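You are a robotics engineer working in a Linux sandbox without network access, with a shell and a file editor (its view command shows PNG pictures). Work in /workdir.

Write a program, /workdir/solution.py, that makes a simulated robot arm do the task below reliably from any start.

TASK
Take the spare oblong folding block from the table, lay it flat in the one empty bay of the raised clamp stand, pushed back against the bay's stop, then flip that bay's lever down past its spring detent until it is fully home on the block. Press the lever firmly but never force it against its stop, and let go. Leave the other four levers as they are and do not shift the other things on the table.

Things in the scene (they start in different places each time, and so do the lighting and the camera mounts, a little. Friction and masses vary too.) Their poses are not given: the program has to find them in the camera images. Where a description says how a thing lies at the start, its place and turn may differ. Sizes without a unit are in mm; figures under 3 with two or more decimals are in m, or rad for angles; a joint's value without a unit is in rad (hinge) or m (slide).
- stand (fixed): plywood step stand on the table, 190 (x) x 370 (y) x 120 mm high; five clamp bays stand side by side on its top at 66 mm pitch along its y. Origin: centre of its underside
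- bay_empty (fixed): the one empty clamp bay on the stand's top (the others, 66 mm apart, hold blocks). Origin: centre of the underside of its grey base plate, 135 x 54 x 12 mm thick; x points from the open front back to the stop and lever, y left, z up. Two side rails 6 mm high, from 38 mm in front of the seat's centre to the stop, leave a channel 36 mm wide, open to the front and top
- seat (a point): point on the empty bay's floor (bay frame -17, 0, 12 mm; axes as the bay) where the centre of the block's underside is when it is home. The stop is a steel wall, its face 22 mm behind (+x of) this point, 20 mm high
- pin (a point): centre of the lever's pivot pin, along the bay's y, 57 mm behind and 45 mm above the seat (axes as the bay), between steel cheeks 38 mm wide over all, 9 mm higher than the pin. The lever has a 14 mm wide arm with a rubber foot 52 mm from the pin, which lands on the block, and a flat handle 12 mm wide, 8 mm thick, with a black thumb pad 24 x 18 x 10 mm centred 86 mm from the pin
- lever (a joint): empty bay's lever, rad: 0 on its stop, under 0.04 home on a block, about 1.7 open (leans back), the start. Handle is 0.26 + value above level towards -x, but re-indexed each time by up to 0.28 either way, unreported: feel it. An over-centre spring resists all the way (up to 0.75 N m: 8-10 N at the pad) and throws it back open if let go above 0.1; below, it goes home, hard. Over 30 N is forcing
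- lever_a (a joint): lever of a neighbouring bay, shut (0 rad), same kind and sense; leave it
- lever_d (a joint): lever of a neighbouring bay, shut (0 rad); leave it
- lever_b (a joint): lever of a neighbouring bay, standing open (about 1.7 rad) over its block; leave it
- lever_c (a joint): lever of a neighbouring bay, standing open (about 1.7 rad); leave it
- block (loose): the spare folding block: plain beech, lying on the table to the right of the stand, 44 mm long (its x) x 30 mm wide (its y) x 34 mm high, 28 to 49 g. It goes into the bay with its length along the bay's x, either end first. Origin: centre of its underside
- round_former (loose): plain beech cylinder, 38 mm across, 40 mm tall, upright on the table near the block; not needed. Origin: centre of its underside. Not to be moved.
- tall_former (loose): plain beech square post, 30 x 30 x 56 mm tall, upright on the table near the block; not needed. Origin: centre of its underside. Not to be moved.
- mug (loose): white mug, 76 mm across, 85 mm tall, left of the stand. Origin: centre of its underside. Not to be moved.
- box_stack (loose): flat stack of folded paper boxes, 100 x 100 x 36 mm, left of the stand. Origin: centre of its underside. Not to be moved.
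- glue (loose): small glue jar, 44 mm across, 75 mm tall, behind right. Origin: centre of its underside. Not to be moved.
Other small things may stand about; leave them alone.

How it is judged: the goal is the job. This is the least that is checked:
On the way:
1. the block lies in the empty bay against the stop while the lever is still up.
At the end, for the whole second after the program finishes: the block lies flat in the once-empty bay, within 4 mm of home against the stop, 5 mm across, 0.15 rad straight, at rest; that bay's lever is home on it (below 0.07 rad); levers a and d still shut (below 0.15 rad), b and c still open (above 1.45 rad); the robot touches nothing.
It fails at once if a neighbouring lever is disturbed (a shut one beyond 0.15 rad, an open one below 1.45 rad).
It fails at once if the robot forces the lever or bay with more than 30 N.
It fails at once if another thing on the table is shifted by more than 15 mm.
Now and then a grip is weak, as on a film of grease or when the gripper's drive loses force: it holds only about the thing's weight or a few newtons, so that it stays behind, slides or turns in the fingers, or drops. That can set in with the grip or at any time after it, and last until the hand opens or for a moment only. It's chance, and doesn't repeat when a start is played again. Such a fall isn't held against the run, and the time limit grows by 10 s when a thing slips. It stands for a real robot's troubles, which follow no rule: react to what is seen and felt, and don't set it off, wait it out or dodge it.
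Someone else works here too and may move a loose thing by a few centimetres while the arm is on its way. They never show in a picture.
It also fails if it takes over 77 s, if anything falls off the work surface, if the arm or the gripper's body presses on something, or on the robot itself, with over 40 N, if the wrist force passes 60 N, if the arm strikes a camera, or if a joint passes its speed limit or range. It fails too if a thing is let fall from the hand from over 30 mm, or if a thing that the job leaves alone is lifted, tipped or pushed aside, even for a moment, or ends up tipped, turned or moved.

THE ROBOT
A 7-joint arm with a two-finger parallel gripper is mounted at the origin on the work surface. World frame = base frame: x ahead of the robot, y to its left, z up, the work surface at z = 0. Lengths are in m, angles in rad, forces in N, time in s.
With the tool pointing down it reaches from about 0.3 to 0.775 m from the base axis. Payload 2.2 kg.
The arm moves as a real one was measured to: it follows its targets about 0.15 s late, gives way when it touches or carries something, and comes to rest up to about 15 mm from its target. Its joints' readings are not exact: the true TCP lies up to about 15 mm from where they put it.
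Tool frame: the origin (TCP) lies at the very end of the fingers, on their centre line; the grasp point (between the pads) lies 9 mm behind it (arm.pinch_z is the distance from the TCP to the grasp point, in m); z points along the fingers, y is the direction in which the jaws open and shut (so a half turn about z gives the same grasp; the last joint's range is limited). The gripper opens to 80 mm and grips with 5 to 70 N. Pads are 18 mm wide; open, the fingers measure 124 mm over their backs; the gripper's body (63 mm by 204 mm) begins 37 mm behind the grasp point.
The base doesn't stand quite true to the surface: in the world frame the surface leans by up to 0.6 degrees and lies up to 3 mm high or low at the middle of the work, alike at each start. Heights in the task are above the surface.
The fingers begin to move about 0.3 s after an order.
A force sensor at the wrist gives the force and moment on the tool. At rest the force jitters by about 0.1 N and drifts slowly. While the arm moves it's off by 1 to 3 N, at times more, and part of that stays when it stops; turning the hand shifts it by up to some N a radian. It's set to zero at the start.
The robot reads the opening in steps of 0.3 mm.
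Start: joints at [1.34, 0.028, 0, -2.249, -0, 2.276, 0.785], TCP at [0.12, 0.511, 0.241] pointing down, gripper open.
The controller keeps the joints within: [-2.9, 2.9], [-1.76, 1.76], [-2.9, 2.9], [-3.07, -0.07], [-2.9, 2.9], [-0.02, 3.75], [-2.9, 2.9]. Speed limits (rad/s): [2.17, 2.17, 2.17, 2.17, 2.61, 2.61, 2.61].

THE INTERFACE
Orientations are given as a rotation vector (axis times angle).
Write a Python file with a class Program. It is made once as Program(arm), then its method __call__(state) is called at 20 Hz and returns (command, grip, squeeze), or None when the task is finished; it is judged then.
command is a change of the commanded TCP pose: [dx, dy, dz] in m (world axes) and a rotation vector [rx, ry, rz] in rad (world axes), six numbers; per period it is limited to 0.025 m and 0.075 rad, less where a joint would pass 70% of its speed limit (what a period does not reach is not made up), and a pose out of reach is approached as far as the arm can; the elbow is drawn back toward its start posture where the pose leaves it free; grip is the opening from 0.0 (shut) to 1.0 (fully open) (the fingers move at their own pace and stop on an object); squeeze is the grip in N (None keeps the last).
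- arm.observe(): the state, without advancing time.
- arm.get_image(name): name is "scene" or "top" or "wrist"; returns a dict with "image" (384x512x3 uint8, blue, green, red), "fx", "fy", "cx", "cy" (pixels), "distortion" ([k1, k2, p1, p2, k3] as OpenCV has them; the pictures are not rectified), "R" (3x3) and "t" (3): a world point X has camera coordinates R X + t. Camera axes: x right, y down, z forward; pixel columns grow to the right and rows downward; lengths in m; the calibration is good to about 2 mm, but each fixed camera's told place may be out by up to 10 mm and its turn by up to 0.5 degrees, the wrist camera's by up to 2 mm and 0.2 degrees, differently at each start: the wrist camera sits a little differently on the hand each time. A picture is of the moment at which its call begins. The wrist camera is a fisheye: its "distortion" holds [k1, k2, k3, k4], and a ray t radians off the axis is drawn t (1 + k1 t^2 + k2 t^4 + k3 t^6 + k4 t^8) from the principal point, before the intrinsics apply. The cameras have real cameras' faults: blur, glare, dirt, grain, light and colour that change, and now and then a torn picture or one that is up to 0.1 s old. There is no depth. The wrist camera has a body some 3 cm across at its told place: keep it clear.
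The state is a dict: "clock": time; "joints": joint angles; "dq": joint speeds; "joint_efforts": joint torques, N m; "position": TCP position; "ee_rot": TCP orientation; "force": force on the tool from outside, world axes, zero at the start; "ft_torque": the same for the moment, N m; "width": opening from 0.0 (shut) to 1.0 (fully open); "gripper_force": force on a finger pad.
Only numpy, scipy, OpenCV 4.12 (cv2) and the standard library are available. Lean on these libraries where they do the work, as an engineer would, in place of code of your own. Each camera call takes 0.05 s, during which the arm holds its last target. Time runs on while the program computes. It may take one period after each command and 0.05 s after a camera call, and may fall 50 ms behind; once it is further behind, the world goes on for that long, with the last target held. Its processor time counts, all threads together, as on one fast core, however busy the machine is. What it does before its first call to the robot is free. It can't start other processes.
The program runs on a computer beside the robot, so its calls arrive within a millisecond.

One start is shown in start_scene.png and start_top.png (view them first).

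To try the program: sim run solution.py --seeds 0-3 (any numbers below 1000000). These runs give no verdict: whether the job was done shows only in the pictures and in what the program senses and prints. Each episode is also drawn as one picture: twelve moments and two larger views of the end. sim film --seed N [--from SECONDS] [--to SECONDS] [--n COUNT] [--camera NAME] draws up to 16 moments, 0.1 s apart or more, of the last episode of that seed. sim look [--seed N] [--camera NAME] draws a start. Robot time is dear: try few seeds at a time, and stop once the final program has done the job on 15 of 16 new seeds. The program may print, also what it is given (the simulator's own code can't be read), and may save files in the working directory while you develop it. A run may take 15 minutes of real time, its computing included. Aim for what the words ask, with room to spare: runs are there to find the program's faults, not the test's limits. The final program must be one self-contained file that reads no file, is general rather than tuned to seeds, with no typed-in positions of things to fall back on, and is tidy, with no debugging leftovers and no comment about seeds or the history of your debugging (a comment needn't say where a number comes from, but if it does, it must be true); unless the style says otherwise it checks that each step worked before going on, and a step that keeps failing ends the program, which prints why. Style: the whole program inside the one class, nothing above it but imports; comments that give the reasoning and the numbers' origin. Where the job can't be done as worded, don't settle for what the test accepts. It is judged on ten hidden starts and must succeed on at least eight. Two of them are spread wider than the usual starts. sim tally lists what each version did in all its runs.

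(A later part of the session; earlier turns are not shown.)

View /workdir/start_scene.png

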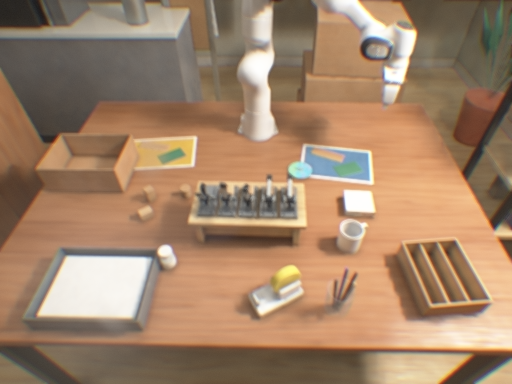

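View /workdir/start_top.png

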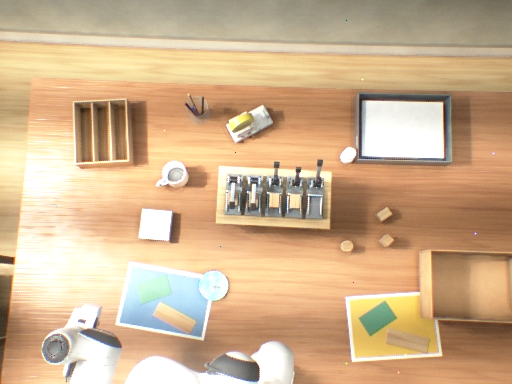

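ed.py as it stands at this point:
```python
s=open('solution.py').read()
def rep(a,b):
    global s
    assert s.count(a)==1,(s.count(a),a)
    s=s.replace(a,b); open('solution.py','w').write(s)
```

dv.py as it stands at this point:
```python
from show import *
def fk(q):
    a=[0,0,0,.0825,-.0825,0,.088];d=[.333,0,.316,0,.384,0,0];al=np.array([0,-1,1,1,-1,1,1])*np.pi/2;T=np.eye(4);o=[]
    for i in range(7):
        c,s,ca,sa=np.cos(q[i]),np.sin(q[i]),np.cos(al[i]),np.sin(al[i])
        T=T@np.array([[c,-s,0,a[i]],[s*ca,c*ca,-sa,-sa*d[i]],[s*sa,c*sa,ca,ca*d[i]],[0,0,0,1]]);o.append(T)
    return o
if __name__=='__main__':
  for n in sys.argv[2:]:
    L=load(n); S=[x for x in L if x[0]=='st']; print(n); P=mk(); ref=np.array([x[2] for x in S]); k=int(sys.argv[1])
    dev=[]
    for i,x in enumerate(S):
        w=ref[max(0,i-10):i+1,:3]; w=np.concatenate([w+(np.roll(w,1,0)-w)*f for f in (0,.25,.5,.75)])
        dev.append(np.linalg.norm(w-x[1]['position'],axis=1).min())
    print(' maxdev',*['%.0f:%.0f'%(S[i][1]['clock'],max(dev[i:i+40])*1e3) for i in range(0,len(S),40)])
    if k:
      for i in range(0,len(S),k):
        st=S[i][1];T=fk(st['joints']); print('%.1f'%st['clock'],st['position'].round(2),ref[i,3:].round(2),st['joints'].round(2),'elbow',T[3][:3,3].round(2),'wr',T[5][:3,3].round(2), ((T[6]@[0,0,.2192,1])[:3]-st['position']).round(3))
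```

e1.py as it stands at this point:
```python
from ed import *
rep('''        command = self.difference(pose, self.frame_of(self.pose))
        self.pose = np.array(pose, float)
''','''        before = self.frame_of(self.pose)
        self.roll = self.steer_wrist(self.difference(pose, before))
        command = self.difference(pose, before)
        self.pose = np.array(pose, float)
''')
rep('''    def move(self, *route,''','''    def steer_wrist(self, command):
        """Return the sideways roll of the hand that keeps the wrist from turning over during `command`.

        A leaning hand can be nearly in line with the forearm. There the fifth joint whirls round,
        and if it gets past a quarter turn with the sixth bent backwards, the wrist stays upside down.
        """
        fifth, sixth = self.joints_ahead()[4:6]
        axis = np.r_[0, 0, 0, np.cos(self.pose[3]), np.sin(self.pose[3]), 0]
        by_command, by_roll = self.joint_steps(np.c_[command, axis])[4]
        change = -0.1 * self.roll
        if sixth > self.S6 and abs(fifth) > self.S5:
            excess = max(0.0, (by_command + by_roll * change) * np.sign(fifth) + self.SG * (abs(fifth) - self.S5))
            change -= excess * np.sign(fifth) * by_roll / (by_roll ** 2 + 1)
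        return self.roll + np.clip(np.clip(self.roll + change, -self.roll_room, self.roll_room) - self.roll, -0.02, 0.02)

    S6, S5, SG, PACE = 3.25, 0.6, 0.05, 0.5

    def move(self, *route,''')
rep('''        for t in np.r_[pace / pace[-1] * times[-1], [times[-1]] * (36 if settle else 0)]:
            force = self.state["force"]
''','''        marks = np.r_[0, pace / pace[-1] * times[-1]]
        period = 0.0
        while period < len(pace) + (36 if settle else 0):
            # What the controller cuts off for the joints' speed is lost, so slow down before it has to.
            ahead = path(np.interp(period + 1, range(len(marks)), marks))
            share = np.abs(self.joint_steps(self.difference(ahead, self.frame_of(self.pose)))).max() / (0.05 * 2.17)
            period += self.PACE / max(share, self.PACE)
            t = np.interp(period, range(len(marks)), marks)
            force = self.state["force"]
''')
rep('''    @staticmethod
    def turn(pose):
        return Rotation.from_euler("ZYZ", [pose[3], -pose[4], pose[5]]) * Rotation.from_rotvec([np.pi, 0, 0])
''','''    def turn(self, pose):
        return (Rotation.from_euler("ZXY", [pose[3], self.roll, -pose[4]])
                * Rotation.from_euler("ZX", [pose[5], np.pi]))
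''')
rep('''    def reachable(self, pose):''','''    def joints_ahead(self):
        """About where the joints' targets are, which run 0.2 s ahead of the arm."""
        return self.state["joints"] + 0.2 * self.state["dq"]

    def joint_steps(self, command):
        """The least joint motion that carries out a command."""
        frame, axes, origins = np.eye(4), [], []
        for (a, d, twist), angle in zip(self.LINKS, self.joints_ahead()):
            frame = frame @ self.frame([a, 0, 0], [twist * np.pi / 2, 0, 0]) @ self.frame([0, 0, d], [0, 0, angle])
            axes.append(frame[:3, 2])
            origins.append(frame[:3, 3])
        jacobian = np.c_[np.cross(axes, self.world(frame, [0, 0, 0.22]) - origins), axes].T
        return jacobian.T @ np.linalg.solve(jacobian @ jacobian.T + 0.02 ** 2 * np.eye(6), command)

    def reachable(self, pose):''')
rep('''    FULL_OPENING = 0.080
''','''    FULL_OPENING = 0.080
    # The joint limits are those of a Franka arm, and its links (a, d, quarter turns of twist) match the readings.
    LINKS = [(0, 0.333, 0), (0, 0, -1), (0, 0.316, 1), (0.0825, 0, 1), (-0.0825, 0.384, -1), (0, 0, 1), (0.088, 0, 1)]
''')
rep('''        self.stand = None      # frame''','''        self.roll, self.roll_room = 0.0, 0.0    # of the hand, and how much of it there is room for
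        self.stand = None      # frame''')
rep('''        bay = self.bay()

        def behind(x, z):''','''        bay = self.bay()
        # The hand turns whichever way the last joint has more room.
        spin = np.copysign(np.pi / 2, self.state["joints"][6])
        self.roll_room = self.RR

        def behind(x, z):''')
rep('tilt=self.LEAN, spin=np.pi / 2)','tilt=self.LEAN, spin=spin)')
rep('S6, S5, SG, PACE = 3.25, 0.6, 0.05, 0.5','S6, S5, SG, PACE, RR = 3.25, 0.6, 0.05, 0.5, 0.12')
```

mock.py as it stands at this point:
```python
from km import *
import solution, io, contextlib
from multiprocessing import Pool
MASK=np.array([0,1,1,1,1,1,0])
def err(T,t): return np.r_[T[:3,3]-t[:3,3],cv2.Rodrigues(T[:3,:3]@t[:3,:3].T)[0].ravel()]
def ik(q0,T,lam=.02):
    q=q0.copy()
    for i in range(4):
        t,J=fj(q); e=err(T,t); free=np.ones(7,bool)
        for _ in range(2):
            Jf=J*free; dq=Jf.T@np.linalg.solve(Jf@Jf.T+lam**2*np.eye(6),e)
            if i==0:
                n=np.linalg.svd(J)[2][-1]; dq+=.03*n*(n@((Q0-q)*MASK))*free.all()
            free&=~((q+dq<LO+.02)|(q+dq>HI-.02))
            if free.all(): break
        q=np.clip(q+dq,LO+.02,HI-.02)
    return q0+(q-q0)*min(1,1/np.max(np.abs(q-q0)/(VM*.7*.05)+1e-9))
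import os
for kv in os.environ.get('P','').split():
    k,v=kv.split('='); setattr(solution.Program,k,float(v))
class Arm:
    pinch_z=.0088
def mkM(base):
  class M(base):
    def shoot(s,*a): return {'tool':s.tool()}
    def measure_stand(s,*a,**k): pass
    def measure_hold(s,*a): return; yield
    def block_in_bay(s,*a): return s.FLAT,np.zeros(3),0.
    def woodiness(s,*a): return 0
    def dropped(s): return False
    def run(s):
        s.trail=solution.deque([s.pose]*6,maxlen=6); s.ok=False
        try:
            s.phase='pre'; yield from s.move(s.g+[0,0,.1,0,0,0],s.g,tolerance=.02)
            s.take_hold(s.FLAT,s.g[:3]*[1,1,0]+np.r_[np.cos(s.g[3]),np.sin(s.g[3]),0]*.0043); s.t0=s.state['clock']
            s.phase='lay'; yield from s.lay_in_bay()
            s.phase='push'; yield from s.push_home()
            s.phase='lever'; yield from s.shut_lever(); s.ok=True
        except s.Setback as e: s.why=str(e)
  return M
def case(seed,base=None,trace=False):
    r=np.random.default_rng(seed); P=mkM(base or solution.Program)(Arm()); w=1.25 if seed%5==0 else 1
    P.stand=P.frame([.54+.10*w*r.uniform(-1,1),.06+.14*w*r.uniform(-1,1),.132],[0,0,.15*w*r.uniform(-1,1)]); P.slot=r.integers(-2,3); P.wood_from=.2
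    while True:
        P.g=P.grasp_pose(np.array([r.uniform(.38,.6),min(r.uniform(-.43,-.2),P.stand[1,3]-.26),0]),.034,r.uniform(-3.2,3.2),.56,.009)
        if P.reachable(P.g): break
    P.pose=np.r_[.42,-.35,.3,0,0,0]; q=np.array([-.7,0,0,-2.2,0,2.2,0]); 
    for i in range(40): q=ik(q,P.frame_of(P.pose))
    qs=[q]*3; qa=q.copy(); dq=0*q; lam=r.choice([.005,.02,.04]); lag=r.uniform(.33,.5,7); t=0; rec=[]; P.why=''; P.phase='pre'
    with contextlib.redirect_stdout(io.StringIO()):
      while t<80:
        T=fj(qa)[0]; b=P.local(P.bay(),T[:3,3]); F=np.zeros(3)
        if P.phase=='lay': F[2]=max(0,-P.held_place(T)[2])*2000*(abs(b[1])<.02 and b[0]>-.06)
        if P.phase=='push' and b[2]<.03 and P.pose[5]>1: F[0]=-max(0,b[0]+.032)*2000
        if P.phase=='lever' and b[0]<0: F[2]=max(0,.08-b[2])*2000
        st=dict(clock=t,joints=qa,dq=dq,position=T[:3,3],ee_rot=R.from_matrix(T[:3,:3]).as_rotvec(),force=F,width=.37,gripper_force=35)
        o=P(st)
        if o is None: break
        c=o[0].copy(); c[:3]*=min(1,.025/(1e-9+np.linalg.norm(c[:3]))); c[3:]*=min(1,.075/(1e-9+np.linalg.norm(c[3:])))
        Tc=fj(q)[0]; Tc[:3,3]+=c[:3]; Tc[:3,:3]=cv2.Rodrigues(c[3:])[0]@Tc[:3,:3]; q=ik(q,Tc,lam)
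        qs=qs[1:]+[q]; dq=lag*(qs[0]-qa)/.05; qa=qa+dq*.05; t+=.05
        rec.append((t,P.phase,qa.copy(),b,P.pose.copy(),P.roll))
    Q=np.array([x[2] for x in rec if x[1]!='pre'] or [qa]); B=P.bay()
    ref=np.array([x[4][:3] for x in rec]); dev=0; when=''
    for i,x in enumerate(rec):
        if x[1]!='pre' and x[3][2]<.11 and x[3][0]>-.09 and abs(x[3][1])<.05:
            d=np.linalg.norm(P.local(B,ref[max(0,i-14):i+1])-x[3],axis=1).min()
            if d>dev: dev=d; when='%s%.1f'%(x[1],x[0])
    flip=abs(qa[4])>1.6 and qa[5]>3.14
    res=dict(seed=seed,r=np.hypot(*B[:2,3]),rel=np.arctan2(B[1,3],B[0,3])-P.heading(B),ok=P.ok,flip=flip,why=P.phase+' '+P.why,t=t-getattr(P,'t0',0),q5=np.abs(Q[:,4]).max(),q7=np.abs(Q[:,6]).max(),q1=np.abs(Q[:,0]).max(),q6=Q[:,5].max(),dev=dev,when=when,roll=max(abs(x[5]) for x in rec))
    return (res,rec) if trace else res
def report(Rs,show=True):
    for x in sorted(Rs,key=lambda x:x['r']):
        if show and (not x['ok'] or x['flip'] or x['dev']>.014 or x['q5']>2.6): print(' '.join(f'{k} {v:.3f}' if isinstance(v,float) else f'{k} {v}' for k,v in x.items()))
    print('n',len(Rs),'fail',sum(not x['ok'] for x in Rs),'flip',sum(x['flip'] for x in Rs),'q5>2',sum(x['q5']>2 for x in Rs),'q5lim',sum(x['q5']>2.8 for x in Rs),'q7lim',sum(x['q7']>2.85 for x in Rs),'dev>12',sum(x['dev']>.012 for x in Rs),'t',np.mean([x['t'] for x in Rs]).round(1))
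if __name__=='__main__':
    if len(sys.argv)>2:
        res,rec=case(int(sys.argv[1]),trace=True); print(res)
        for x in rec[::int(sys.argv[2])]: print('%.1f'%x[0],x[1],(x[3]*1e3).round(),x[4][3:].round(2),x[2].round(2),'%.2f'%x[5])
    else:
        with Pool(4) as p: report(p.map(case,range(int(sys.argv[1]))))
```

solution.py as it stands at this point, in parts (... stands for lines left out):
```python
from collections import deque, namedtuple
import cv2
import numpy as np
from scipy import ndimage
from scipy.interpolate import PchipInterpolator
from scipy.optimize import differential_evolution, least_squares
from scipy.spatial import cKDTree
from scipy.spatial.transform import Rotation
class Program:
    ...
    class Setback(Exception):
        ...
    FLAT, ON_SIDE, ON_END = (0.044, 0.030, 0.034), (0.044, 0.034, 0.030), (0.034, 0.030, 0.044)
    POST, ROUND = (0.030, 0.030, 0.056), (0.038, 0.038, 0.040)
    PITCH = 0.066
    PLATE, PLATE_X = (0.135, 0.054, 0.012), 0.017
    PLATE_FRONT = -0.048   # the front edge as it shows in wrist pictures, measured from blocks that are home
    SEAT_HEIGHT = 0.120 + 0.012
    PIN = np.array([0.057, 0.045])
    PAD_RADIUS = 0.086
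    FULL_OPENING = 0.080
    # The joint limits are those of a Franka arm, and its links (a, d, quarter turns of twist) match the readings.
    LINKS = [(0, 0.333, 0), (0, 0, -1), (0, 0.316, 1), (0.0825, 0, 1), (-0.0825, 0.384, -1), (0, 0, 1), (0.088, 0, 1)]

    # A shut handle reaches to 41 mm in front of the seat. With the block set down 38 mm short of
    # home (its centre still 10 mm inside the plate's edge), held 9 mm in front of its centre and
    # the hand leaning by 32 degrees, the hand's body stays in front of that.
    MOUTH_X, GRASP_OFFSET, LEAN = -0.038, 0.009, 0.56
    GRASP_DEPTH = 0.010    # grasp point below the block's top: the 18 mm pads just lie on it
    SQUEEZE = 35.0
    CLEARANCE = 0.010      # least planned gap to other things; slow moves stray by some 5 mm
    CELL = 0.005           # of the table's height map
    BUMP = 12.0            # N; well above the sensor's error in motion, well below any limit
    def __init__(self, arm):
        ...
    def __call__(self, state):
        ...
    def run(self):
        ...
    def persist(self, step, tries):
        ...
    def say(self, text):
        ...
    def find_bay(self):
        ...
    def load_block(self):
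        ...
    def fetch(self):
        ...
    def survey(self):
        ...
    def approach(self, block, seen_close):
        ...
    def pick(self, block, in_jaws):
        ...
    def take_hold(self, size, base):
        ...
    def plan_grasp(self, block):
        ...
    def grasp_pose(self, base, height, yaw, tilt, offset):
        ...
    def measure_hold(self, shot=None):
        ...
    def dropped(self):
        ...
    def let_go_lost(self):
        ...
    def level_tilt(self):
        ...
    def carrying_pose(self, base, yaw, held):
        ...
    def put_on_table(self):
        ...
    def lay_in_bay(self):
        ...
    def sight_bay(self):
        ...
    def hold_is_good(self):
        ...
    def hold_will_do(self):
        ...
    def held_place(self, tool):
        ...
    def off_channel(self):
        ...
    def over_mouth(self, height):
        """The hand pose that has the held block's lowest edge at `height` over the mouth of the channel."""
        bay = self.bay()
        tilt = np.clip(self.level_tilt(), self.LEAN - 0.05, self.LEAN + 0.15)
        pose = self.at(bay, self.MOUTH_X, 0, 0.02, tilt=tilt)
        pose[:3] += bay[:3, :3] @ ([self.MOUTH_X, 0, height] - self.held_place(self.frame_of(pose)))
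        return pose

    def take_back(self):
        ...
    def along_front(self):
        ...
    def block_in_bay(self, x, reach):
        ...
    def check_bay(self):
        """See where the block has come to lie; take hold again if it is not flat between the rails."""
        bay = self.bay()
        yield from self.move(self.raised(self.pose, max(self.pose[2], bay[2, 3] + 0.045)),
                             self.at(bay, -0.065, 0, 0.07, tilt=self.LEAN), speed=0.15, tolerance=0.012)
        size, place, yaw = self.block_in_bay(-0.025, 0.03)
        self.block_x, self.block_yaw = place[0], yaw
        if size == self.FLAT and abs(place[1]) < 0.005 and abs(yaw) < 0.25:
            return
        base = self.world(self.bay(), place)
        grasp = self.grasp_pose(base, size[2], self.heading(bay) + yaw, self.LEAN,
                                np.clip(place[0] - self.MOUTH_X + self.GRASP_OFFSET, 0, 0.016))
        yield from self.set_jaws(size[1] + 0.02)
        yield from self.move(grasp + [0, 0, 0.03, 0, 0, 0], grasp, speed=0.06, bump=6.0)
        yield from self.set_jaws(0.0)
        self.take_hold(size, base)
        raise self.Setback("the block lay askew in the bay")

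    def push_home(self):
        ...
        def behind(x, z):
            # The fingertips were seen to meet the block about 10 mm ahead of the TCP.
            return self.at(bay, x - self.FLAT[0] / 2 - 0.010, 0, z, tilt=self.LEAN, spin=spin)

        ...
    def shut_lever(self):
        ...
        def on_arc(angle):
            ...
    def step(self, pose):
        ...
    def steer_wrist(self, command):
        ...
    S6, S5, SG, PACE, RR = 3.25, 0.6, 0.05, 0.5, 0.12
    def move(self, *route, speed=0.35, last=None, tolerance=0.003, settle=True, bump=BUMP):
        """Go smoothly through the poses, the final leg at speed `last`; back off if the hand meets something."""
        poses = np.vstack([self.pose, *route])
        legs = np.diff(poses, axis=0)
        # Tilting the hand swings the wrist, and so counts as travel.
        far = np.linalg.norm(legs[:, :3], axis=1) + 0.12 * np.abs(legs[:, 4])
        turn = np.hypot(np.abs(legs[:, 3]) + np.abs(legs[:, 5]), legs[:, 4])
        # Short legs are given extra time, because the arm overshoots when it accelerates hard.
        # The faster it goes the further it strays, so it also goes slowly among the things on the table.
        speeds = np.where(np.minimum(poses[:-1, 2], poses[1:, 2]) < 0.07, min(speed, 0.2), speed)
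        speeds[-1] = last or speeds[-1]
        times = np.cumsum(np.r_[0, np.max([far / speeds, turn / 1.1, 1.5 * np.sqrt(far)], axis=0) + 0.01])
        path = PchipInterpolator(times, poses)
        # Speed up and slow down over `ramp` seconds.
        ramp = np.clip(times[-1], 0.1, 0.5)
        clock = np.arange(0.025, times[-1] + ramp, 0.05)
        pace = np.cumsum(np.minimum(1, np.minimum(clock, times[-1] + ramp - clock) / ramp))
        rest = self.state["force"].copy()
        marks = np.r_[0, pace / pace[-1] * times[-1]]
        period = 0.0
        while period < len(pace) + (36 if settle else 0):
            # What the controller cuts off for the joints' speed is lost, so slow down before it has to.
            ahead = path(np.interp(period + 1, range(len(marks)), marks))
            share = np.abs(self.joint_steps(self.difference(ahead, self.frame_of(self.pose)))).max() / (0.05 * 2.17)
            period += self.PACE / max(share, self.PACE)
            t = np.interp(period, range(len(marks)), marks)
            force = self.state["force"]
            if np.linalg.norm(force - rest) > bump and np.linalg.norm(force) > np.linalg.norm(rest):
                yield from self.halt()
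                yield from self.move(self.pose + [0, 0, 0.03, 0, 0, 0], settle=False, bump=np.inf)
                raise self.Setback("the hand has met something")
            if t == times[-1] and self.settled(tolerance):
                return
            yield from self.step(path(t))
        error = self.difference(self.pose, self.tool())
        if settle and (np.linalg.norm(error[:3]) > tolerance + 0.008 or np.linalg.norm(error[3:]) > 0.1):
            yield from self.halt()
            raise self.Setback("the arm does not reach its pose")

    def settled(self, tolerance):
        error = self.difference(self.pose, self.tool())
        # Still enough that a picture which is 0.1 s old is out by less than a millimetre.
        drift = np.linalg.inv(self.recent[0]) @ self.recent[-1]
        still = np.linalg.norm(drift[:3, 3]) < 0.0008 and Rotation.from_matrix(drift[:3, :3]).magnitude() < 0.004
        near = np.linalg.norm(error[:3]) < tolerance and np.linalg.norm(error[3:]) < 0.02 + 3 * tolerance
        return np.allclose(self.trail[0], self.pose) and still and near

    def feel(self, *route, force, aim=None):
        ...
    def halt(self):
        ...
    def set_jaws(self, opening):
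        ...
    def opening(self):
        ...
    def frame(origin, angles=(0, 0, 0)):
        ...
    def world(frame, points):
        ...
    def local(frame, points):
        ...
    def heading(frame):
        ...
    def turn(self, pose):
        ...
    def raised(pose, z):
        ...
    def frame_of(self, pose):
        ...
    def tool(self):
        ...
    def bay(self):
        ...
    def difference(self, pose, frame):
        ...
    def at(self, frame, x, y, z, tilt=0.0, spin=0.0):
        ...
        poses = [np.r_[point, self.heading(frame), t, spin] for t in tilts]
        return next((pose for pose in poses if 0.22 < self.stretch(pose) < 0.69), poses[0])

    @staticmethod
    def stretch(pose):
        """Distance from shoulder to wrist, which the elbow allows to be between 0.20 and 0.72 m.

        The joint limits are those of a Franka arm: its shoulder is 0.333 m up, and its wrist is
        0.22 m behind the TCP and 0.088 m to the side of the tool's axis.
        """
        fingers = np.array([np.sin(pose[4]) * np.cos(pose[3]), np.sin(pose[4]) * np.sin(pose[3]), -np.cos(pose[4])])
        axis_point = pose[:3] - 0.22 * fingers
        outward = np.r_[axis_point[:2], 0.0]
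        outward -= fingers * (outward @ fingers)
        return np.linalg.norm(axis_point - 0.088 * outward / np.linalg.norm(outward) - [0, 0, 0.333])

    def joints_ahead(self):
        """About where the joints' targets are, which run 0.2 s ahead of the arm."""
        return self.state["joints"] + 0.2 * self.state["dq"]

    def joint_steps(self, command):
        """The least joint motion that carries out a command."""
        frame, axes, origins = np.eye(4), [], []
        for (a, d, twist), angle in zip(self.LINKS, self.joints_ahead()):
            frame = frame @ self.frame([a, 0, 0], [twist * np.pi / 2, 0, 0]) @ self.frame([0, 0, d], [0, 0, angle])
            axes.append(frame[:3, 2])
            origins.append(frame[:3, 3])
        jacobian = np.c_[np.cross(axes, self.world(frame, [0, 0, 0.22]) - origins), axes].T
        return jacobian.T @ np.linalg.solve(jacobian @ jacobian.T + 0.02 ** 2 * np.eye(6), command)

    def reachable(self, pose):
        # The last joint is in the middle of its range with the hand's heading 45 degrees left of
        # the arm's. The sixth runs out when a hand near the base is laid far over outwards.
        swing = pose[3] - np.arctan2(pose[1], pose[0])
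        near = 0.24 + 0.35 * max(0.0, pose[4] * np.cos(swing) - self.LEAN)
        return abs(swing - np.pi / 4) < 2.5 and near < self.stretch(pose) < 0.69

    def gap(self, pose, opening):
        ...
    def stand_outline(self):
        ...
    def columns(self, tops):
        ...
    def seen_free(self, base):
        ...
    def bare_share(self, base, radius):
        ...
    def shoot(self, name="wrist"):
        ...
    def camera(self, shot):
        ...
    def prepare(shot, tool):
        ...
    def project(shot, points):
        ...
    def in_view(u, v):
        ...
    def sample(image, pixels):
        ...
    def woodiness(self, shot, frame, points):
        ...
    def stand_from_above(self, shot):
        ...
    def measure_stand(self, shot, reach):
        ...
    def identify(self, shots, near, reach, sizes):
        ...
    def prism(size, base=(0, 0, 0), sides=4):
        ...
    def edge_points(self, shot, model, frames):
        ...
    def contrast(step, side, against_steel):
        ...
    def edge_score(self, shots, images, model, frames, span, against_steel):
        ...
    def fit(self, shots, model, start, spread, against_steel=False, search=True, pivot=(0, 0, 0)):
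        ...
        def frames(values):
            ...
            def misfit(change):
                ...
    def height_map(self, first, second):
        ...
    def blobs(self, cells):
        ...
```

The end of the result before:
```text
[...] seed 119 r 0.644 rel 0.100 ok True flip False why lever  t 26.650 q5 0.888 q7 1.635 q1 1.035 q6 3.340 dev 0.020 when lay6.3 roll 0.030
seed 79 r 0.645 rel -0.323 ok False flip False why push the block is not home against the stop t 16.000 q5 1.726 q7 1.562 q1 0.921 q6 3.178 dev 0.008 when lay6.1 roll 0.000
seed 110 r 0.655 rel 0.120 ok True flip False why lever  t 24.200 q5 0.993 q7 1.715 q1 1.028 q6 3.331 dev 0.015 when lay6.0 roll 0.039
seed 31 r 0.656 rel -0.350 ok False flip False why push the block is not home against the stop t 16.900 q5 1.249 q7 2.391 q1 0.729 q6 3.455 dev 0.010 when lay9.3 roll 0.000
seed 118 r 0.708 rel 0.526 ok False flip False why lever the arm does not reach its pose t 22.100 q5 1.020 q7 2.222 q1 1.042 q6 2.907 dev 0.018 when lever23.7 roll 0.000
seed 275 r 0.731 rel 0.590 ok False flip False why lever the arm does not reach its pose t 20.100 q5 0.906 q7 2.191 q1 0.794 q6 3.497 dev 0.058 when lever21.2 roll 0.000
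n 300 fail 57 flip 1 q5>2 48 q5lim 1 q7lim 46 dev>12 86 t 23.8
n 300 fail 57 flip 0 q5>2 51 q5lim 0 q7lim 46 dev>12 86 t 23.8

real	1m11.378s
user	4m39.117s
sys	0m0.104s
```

```bash
cd /workdir && cat > e1.py <<'EOF'
from ed import *
rep('''            period += self.PACE / max(share, self.PACE)
''','''            stray = np.linalg.norm(np.array(self.trail)[:, :3] - self.state["position"], axis=1).min()
            period += min(self.PACE / max(share, self.PACE), np.interp(stray, [self.ST, self.ST + 0.01], [1, 0.2]))
''')
rep('S6, S5, SG, PACE, RR = 3.25, 0.6, 0.05, 0.5, 0.12','S6, S5, SG, PACE, RR, ST = 3.25, 0.6, 0.05, 0.5, 0.12, 0.012')
EOF
python e1.py
sed -i 's/P.pose\[5\]>1:/abs(P.pose[5])>1:/; s/dq+=.03\*n\*(n@((Q0-q)\*MASK))\*free.all()/dq+=n*np.clip(.03*(n@((Q0-q)*MASK)),-.025,.025)*free.all()/' mock.py
sed -i "s/'dev>12',sum(x\['dev'\]>.012 for x in Rs)/'dev>12,18,25',[sum(int(x['dev']>d) for x in Rs) for d in (.012,.018,.025)]/" mock.py
export OMP_NUM_THREADS=1; for p in "RR=0 ST=1 PACE=9" "RR=0 ST=1 PACE=.5" "RR=0 ST=1 PACE=.35" "RR=0 PACE=9" "RR=0 PACE=.5" "RR=.12 PACE=.5" "RR=.12 PACE=.35" "RR=.12 PACE=.35 SG=0"; do echo $p; P="$p" python mock.py 300 | tail -1; done
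```

```text
RR=0 ST=1 PACE=9
n 300 fail 9 flip 6 q5>2 60 q5lim 5 q7lim 46 dev>12,18,25 [160, 94, 50] t 24.4
RR=0 ST=1 PACE=.5
n 300 fail 2 flip 0 q5>2 52 q5lim 0 q7lim 46 dev>12,18,25 [86, 33, 10] t 25.2
RR=0 ST=1 PACE=.35
n 300 fail 1 flip 0 q5>2 50 q5lim 0 q7lim 43 dev>12,18,25 [54, 16, 7] t 27.2
RR=0 PACE=9
n 300 fail 3 flip 1 q5>2 51 q5lim 1 q7lim 47 dev>12,18,25 [95, 29, 4] t 24.9
RR=0 PACE=.5
n 300 fail 2 flip 0 q5>2 52 q5lim 0 q7lim 46 dev>12,18,25 [74, 24, 4] t 25.3
RR=.12 PACE=.5
n 300 fail 3 flip 1 q5>2 49 q5lim 1 q7lim 46 dev>12,18,25 [76, 25, 5] t 25.3
RR=.12 PACE=.35
n 300 fail 2 flip 0 q5>2 46 q5lim 0 q7lim 43 dev>12,18,25 [51, 16, 2] t 27.2
RR=.12 PACE=.35 SG=0
n 300 fail 2 flip 0 q5>2 47 q5lim 0 q7lim 43 dev>12,18,25 [50, 14, 2] t 27.2
```

```bash
cd /workdir && cp keep/v52.py solution.py && cat > e1.py <<'EOF'
from ed import *
rep('''        for t in np.r_[pace / pace[-1] * times[-1], [times[-1]] * (36 if settle else 0)]:
            force = self.state["force"]
''','''        marks = np.r_[0, pace / pace[-1] * times[-1]]
        period = 0.0
        while period < len(pace) + (36 if settle else 0):
            period += self.headway(path(np.interp(period + 1, range(len(marks)), marks)))
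            t = np.interp(period, range(len(marks)), marks)
            force = self.state["force"]
''')
rep('''    def settled(self, tolerance):''','''    def headway(self, pose):
        """The share of the step to `pose` that the arm can follow in one period.

        A leaning hand can be nearly in line with the forearm, where some joints have to whirl.
        Rushed there, the controller cuts the step short and may turn the wrist upside down.
        """
        joints = self.joint_steps(self.difference(pose, self.frame_of(self.pose)))
        allowed = self.PACE * 2.17 * 0.05    # the controller cuts in at 70% of the joints' 2.17 rad/s
        stray = np.linalg.norm(np.array(self.trail)[:, :3] - self.state["position"], axis=1).min()
        return min(allowed / max(np.abs(joints).max(), allowed), np.interp(stray, [self.ST, self.ST + .01], [1, 0.2]))

    PACE, ST = 0.5, 0.012

    def settled(self, tolerance):''')
rep('''    def reachable(self, pose):''','''    def joint_steps(self, command):
        """The least joint motion that carries out a command, from the joints' targets 0.2 s ahead of the arm."""
        frame, axes, origins = np.eye(4), [], []
        for (a, d, twist), angle in zip(self.LINKS, self.state["joints"] + 0.2 * self.state["dq"]):
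            frame = frame @ self.frame([a, 0, 0], [twist * np.pi / 2, 0, 0]) @ self.frame([0, 0, d], [0, 0, angle])
            axes.append(frame[:3, 2])
            origins.append(frame[:3, 3])
        jacobian = np.c_[np.cross(axes, self.world(frame, [0, 0, 0.22]) - origins), axes].T
        return jacobian.T @ np.linalg.solve(jacobian @ jacobian.T + 0.02 ** 2 * np.eye(6), command)

    def reachable(self, pose):''')
rep('''    FULL_OPENING = 0.080
''','''    FULL_OPENING = 0.080
    # The joint limits are those of a Franka arm, and its links (a, d, quarter turns of twist) match the readings.
    LINKS = [(0, 0.333, 0), (0, 0, -1), (0, 0.316, 1), (0.0825, 0, 1), (-0.0825, 0.384, -1), (0, 0, 1), (0.088, 0, 1)]
''')
rep('''        bay = self.bay()

        def behind(x, z):''','''        bay = self.bay()
        # The hand turns whichever way the last joint has more room.
        spin = np.copysign(np.pi / 2, self.state["joints"][6])

        def behind(x, z):''')
rep('tilt=self.LEAN, spin=np.pi / 2)','tilt=self.LEAN, spin=spin)')
rep('''        The joint limits are those of a Franka arm: its shoulder is 0.333 m up, and its wrist is
        0.22 m behind the TCP and 0.088 m to the side of the tool's axis.
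''','''        The shoulder is 0.333 m up; the wrist is 0.22 m behind the TCP and 0.088 m off the tool's axis.
''')
EOF
python e1.py
python - <<'EOF'
s=open('mock.py').read()
s=s.replace("P.pose.copy(),P.roll))","P.pose.copy(),0))")
s=s.replace("Q=np.array([x[2] for x in rec if x[1]!='pre'] or [qa])","Q=np.array([x[2] for x in rec if x[1]!='pre' and abs(x[3][1])<.05] or [qa])")
s=s.replace("x['dev']>.014 or x['q5']>2.6)","x['dev']>.02 or x['q5']>2.6 or x['q7']>2.86)")
s=s.replace("when='%s%.1f'%(x[1],x[0])","when='%s%.1f %s'%(x[1],x[0],(x[3]*1e3).round())")
open('mock.py','w').write(s)
EOF
export OMP_NUM_THREADS=1; P="PACE=.45" python mock.py 700
```

```text
seed 85 r 0.443 rel 0.279 ok True flip False why lever  t 28.400 q5 2.007 q7 2.880 q1 1.059 q6 3.213 dev 0.005 when lay10.5 [-72.  -5.  51.] roll 0
seed 413 r 0.453 rel 0.265 ok True flip False why lever  t 27.900 q5 2.021 q7 2.880 q1 1.041 q6 3.215 dev 0.015 when push14.7 [-38. -15.  12.] roll 0
seed 539 r 0.461 rel -0.257 ok False flip False why pre the arm does not reach its pose t 13.000 q5 0.314 q7 1.499 q1 2.880 q6 3.730 dev 0 when  roll 0
seed 127 r 0.473 rel 0.296 ok True flip False why lever  t 27.100 q5 1.973 q7 2.880 q1 0.502 q6 3.161 dev 0.010 when lay13.3 [-37.  -1.  16.] roll 0
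seed 582 r 0.488 rel -0.026 ok True flip False why lever  t 26.900 q5 0.577 q7 0.871 q1 0.500 q6 3.554 dev 0.022 when lay10.0 [-69.  22.  44.] roll 0
seed 71 r 0.496 rel -0.074 ok True flip False why lever  t 24.000 q5 2.654 q7 1.539 q1 0.561 q6 3.269 dev 0.009 when lay6.0 [-61.  10.  51.] roll 0
seed 382 r 0.500 rel -0.094 ok True flip False why lever  t 28.450 q5 0.725 q7 0.881 q1 2.004 q6 3.533 dev 0.020 when lay10.7 [-71.  18.  61.] roll 0
seed 442 r 0.510 rel 0.142 ok True flip False why lever  t 29.500 q5 1.019 q7 1.810 q1 2.025 q6 3.510 dev 0.023 when push15.0 [-46.  23.  37.] roll 0
seed 90 r 0.512 rel 0.106 ok True flip False why lever  t 29.450 q5 1.017 q7 1.640 q1 2.001 q6 3.514 dev 0.025 when push13.0 [-46.  25.  35.] roll 0
seed 22 r 0.513 rel -0.052 ok True flip False why lever  t 26.700 q5 2.677 q7 1.613 q1 0.641 q6 3.288 dev 0.015 when lay9.3 [-54.  14.  52.] roll 0
seed 347 r 0.515 rel 0.235 ok True flip False why lever  t 28.600 q5 1.152 q7 2.030 q1 1.647 q6 3.466 dev 0.021 when push14.3 [-37. -21.  42.] roll 0
seed 674 r 0.516 rel -0.058 ok True flip False why lever  t 27.000 q5 2.629 q7 1.652 q1 0.663 q6 3.265 dev 0.023 when push18.2 [-66. -23.  67.] roll 0
seed 513 r 0.516 rel -0.020 ok True flip False why lever  t 25.450 q5 2.812 q7 1.691 q1 0.825 q6 3.303 dev 0.011 when lay6.5 [-70.   0.  59.] roll 0
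seed 636 r 0.520 rel -0.108 ok False flip True why push the arm does not reach its pose t 30.150 q5 2.879 q7 2.869 q1 1.849 q6 3.726 dev 0.087 when push26.0 [-87. -46.  73.] roll 0
seed 574 r 0.529 rel 0.147 ok False flip True why push the arm does not reach its pose t 25.350 q5 2.880 q7 2.311 q1 2.875 q6 3.730 dev 0.029 when push22.3 [-50.  -3. 103.] roll 0
seed 668 r 0.538 rel -0.021 ok True flip False why lever  t 28.650 q5 2.118 q7 2.142 q1 2.456 q6 3.518 dev 0.022 when push15.7 [-83. -21.  56.] roll 0
seed 647 r 0.548 rel 0.064 ok True flip False why lever  t 27.450 q5 1.187 q7 1.613 q1 2.288 q6 3.509 dev 0.022 when push13.7 [-78. -22.  62.] roll 0
seed 342 r 0.551 rel -0.035 ok True flip False why lever  t 27.300 q5 1.973 q7 1.271 q1 2.220 q6 3.435 dev 0.029 when push18.4 [-60.  29.  62.] roll 0
seed 427 r 0.564 rel 0.018 ok True flip False why lever  t 27.000 q5 2.204 q7 2.560 q1 0.648 q6 3.275 dev 0.026 when push19.5 [-61.  26.  74.] roll 0
seed 500 r 0.566 rel 0.038 ok True flip False why lever  t 25.750 q5 1.094 q7 1.445 q1 2.038 q6 3.471 dev 0.024 when push14.9 [-78. -24.  55.] roll 0
seed 140 r 0.588 rel -0.015 ok True flip False why lever  t 26.050 q5 0.751 q7 1.350 q1 1.076 q6 3.430 dev 0.032 when push13.5 [-80. -32.  63.] roll 0
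seed 595 r 0.593 rel -0.021 ok True flip False why lever  t 26.150 q5 0.627 q7 0.945 q1 0.307 q6 3.420 dev 0.022 when push14.6 [-81. -22.  46.] roll 0
seed 557 r 0.595 rel -0.042 ok True flip False why lever  t 25.150 q5 0.634 q7 0.883 q1 0.944 q6 3.414 dev 0.023 when push12.2 [-84. -23.  48.] roll 0
seed 21 r 0.601 rel -0.023 ok True flip False why lever  t 25.300 q5 0.532 q7 0.962 q1 0.710 q6 3.409 dev 0.024 when push12.4 [-82. -24.  57.] roll 0
seed 163 r 0.606 rel -0.140 ok True flip False why lever  t 26.550 q5 0.634 q7 0.895 q1 1.976 q6 3.385 dev 0.024 when push13.4 [-86. -23.  50.] roll 0
seed 80 r 0.609 rel -0.005 ok True flip False why lever  t 25.150 q5 0.614 q7 1.108 q1 0.566 q6 3.402 dev 0.020 when push12.6 [-80.  20.  52.] roll 0
seed 693 r 0.622 rel 0.087 ok True flip False why lever  t 28.000 q5 1.265 q7 1.707 q1 0.798 q6 3.403 dev 0.021 when push17.0 [-81.  21.  32.] roll 0
seed 51 r 0.627 rel -0.022 ok True flip False why lever  t 23.750 q5 0.543 q7 1.030 q1 0.576 q6 3.374 dev 0.021 when push11.4 [-80.  21.  52.] roll 0
seed 220 r 0.628 rel -0.127 ok True flip False why lever  t 25.200 q5 0.417 q7 0.954 q1 0.968 q6 3.356 dev 0.021 when push12.4 [-78.  21.  50.] roll 0
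seed 350 r 0.647 rel -0.154 ok True flip False why lever  t 24.800 q5 0.358 q7 1.001 q1 1.064 q6 3.324 dev 0.020 when push12.5 [-85. -19.  46.] roll 0
seed 82 r 0.713 rel 0.505 ok False flip False why lever the arm does not reach its pose t 27.500 q5 0.919 q7 2.024 q1 0.810 q6 2.946 dev 0.007 when lay10.3 [-76.   8.  51.] roll 0
seed 690 r 0.715 rel 0.493 ok False flip False why lever the arm does not reach its pose t 31.900 q5 1.020 q7 2.174 q1 0.758 q6 2.930 dev 0.050 when lever24.1 [102. -20. 110.] roll 0
seed 330 r 0.729 rel 0.362 ok False flip False why lever the arm does not reach its pose t 33.900 q5 0.872 q7 1.897 q1 0.843 q6 3.025 dev 0.069 when lever27.8 [ 82. -20. 109.] roll 0
seed 275 r 0.731 rel 0.590 ok False flip False why lever the arm does not reach its pose t 31.600 q5 0.903 q7 2.189 q1 0.793 q6 2.841 dev 0.059 when lever23.8 [ 95. -28. 110.] roll 0
n 700 fail 7 flip 2 q5>2 86 q5lim 3 q7lim 6 dev>12,18,25 [153, 55, 9] t 25.7
```

```bash
cd /workdir && export OMP_NUM_THREADS=1; python mock.py 140 4 | grep push | head -32; python dv.py 0 $(ls d | grep ^L | sed 's/.pk//') | paste - - | cut -c1-220
```

```text
{'seed': 140, 'r': np.float64(0.5881695349981733), 'rel': np.float64(-0.015266439669210985), 'ok': True, 'flip': np.False_, 'why': 'lever ', 't': 25.900000000000283, 'q5': np.float64(0.7533663065466213), 'q7': np.float64(1.3617846063633978), 'q1': np.float64(1.0758699544806194), 'q6': np.float64(3.4294225255059474), 'dev': np.float64(0.03268353526465442), 'when': 'push13.3 [-81. -33.  63.]', 'roll': 0}
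10.5 push [-42.   2.  15.] [0.08 0.56 0.  ] [ 0.09  0.23 -0.08 -2.58 -0.21  3.37  0.95] 0.00
10.7 push [-42.   2.  15.] [0.08 0.56 0.  ] [ 0.09  0.23 -0.07 -2.58 -0.2   3.37  0.94] 0.00
10.9 push [-42.   3.  23.] [0.08 0.56 0.  ] [ 0.06  0.19 -0.04 -2.58 -0.2   3.34  0.93] 0.00
11.1 push [-42.   7.  41.] [0.08 0.56 0.  ] [-0.01  0.14  0.04 -2.58 -0.21  3.29  0.94] 0.00
11.3 push [-42.   8.  55.] [0.08 0.56 0.02] [-0.08  0.11  0.11 -2.59 -0.2   3.25  0.93] 0.00
11.5 push [-43.   1.  61.] [0.08 0.56 0.16] [-0.11  0.09  0.13 -2.59 -0.21  3.24  0.89] 0.00
11.7 push [-46.  -1.  62.] [0.08 0.56 0.44] [-0.15  0.08  0.16 -2.6  -0.27  3.24  0.77] 0.00
11.9 push [-52.   2.  63.] [0.08 0.56 0.76] [-0.23  0.06  0.22 -2.62 -0.36  3.25  0.57] 0.00
12.1 push [-59.   6.  65.] [0.08 0.56 1.03] [-0.34  0.05  0.32 -2.63 -0.44  3.25  0.34] 0.00
12.3 push [-66.  10.  65.] [0.08 0.56 1.26] [-0.51  0.03  0.49 -2.65 -0.49  3.26  0.11] 0.00
12.5 push [-72.  13.  66.] [0.08 0.56 1.43] [-0.73  0.03  0.7  -2.66 -0.57  3.26 -0.05] 0.00
12.7 push [-77.   7.  65.] [0.08 0.56 1.53] [-0.92  0.02  0.85 -2.66 -0.67  3.26 -0.14] 0.00
12.9 push [-80.  -2.  65.] [0.08 0.56 1.57] [-1.04  0.02  0.93 -2.66 -0.74  3.26 -0.19] 0.00
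13.1 push [-80. -11.  65.] [0.08 0.56 1.57] [-1.03  0.02  0.9  -2.66 -0.73  3.26 -0.22] 0.00
13.3 push [-81. -31.  63.] [0.08 0.56 1.57] [-0.78  0.02  0.65 -2.68 -0.58  3.27 -0.34] 0.00
13.5 push [-79. -29.  61.] [0.08 0.56 1.57] [-0.49  0.02  0.44 -2.7  -0.29  3.28 -0.57] 0.00
13.7 push [-79.  -7.  55.] [0.08 0.56 1.57] [-0.28  0.04  0.31 -2.71 -0.06  3.3  -0.76] 0.00
13.9 push [-80.   8.  41.] [0.08 0.56 1.57] [-0.15  0.09  0.23 -2.71  0.05  3.35 -0.86] 0.00
14.1 push [-81.  15.  25.] [0.08 0.56 1.57] [-0.09  0.14  0.2  -2.7   0.08  3.4  -0.89] 0.00
14.3 push [-81.  15.  16.] [0.08 0.56 1.57] [-0.08  0.16  0.18 -2.7   0.08  3.42 -0.89] 0.00
14.5 push [-80.   9.  13.] [0.08 0.56 1.57] [-0.08  0.17  0.17 -2.7   0.07  3.43 -0.88] 0.00
14.7 push [-80.   1.  13.] [0.08 0.56 1.57] [-0.09  0.17  0.15 -2.7   0.06  3.43 -0.86] 0.00
14.9 push [-80.  -2.  14.] [0.08 0.56 1.57] [-0.08  0.17  0.15 -2.7   0.05  3.43 -0.85] 0.00
15.1 push [-79.  -2.  14.] [0.08 0.56 1.57] [-0.07  0.17  0.14 -2.7   0.04  3.42 -0.85] 0.00
15.3 push [-73.  -1.  14.] [0.08 0.56 1.57] [-0.06  0.18  0.12 -2.67  0.05  3.41 -0.85] 0.00
15.5 push [-66.  -1.  14.] [0.08 0.56 1.57] [-0.05  0.19  0.11 -2.65  0.05  3.4  -0.85] 0.00
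15.7 push [-57.  -0.  14.] [0.08 0.56 1.57] [-0.03  0.21  0.1  -2.62  0.05  3.39 -0.85] 0.00
15.9 push [-49.  -0.  14.] [0.08 0.56 1.57] [-0.02  0.22  0.09 -2.6   0.05  3.38 -0.85] 0.00
16.1 push [-43.   0.  14.] [0.08 0.56 1.57] [-0.02  0.23  0.08 -2.58  0.04  3.37 -0.85] 0.00
16.3 push [-39.   0.  14.] [0.08 0.56 1.57] [-0.01  0.24  0.08 -2.57  0.04  3.37 -0.85] 0.00
16.5 push [-36.   0.  14.] [0.08 0.56 1.57] [-0.01  0.24  0.07 -2.56  0.04  3.36 -0.84] 0.00
L440_-85	 maxdev 0:12 2:10 5:10 7:9 9:11 12:13 14:12 16:7
L452_-28	 maxdev 0:12 2:9 5:10 7:9 10:13 12:6 14:9 16:11 18:14 20:13 23:5 25:10 27:11 29:8 31:12 33:4 35:11 37:4 39:2 41:8 43:7
L461_128	 maxdev 0:13 2:14 5:7 7:9 10:8 12:6 14:9 16:11 18:16 20:17 22:17 24:3 27:11 29:13 31:17 33:14 35:6 37:7 40:8 42:5 44:16 46:5 48:14 50:2 52:3 54:12 56:14
L476_182	 maxdev 0:12 2:19 5:8 7:6 9:14 11:8 14:3 16:10 18:9 20:20 22:8 25:7 27:13 29:10 31:14 33:8 35:12 37:4 39:2 41:7 43:7
L485_-34	 maxdev 0:12 2:10 5:8 7:9 9:7 12:7 14:9 16:16 19:12 21:18 23:7 25:7 27:5 29:12 31:15 33:4 35:7 38:7 40:6 42:10 44:17 46:19 48:145 50:175
L488_167	 maxdev 0:11 2:6 5:11 7:7 9:15 11:11 14:8 16:9 18:8 20:14 22:13 24:16 26:10 29:8 31:6 33:5 35:16 37:14 39:12 41:4 43:2 45:5 48:10 50:4 52:5 55:12 57:7 59:8 61:13 63:6 65:6 67:4 70:5
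L491_14	 maxdev 0:12 2:10 5:10 7:7 10:8 12:8 14:5 16:7 18:3
L530_-10	 maxdev 0:12 2:11 5:10 7:6 10:8 12:4 14:9 16:11 18:14 20:11 22:8 25:13 27:14 29:9 31:10 33:7 35:11 37:7 39:2 41:8 43:13 45:5
L551_182	 maxdev 0:11 2:22 5:9 7:10 10:11 12:7 14:12 16:10 18:17 20:16 22:11 24:9 27:9 29:12 31:22 33:14 35:7 37:13 40:10 42:4 44:4 46:12 48:3 50:16 52:5 54:1 56:10 58:11
L557_203	 maxdev 0:10 2:21 5:14 7:8 9:11 11:11 14:5 16:4 18:19 20:57 22:26 25:4 27:8 29:8 31:6 33:17 35:16 37:21 39:30 41:6 43:8 45:13 47:7
L566_-7	 maxdev 0:12 2:14 5:13 7:7 9:8 12:6 14:9 16:8 18:14 20:19 22:8 24:2 27:9 29:4 31:20 33:19 35:10 38:12 40:7 42:5 44:12 46:4 48:10 50:6 52:6 54:7 56:2
L566_-70	 maxdev 0:12 2:12 5:8 7:9 9:8 11:8 14:7 16:7 19:8 21:13 23:19 25:8 27:7 29:4 31:10 33:14 35:11 37:4 39:8 41:19 43:18 45:10 48:9 50:8 52:8 54:2 56:13 58:3 60:6 63:5 65:6 67:12 69:10 71:10 73:6 75:9
L566_101	 maxdev 0:11 2:21 5:14 7:8 9:10 12:7 14:12 16:15 19:16 21:18 23:12 25:6 27:4 29:11 31:20 33:19 35:7 37:14 40:5 42:6 44:8 46:15 48:7 50:11 52:5 54:5 56:14 58:8
L581_41	 maxdev 0:12 2:18 5:16 7:12 10:14 12:6 14:8 16:21 18:21 20:6 23:16 25:11 27:11 29:13 31:8 33:10 35:7 37:2 39:9 41:17
L611_8	 maxdev 0:11 2:19 5:19 7:10 9:7 11:7 14:2 16:10 18:6 20:22 22:7 24:14 27:14 29:12 31:15 33:8 35:10 37:10 39:6 41:7 43:7
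L614_116	 maxdev 0:11 2:22 5:18 7:11 10:13 12:6 14:5 16:11 19:16 21:6 23:6 25:9 28:7 30:10 33:9 36:13 38:5 40:10 43:14 45:5 47:7 50:10 53:10 55:10 57:3 60:9 62:10 64:13 66:6 68:5 70:6 72:16 74:17 76:1
L620_137	 maxdev 0:10 2:20 5:20 7:8 9:30 11:11 14:5 16:10 18:100 20:126 22:4 24:11 26:10 29:10 31:3 33:13 35:5 37:18 39:7 41:2 43:8 45:10 47:9
L623_59	 maxdev 0:11 2:20 5:19 7:8 10:15 12:5 14:9 16:11 19:17 21:2 23:8 25:6 27:14 29:17 31:9 33:10 36:6 38:9 40:6 42:12 44:4 46:18 49:15 51:4 53:7 55:8 57:3
```

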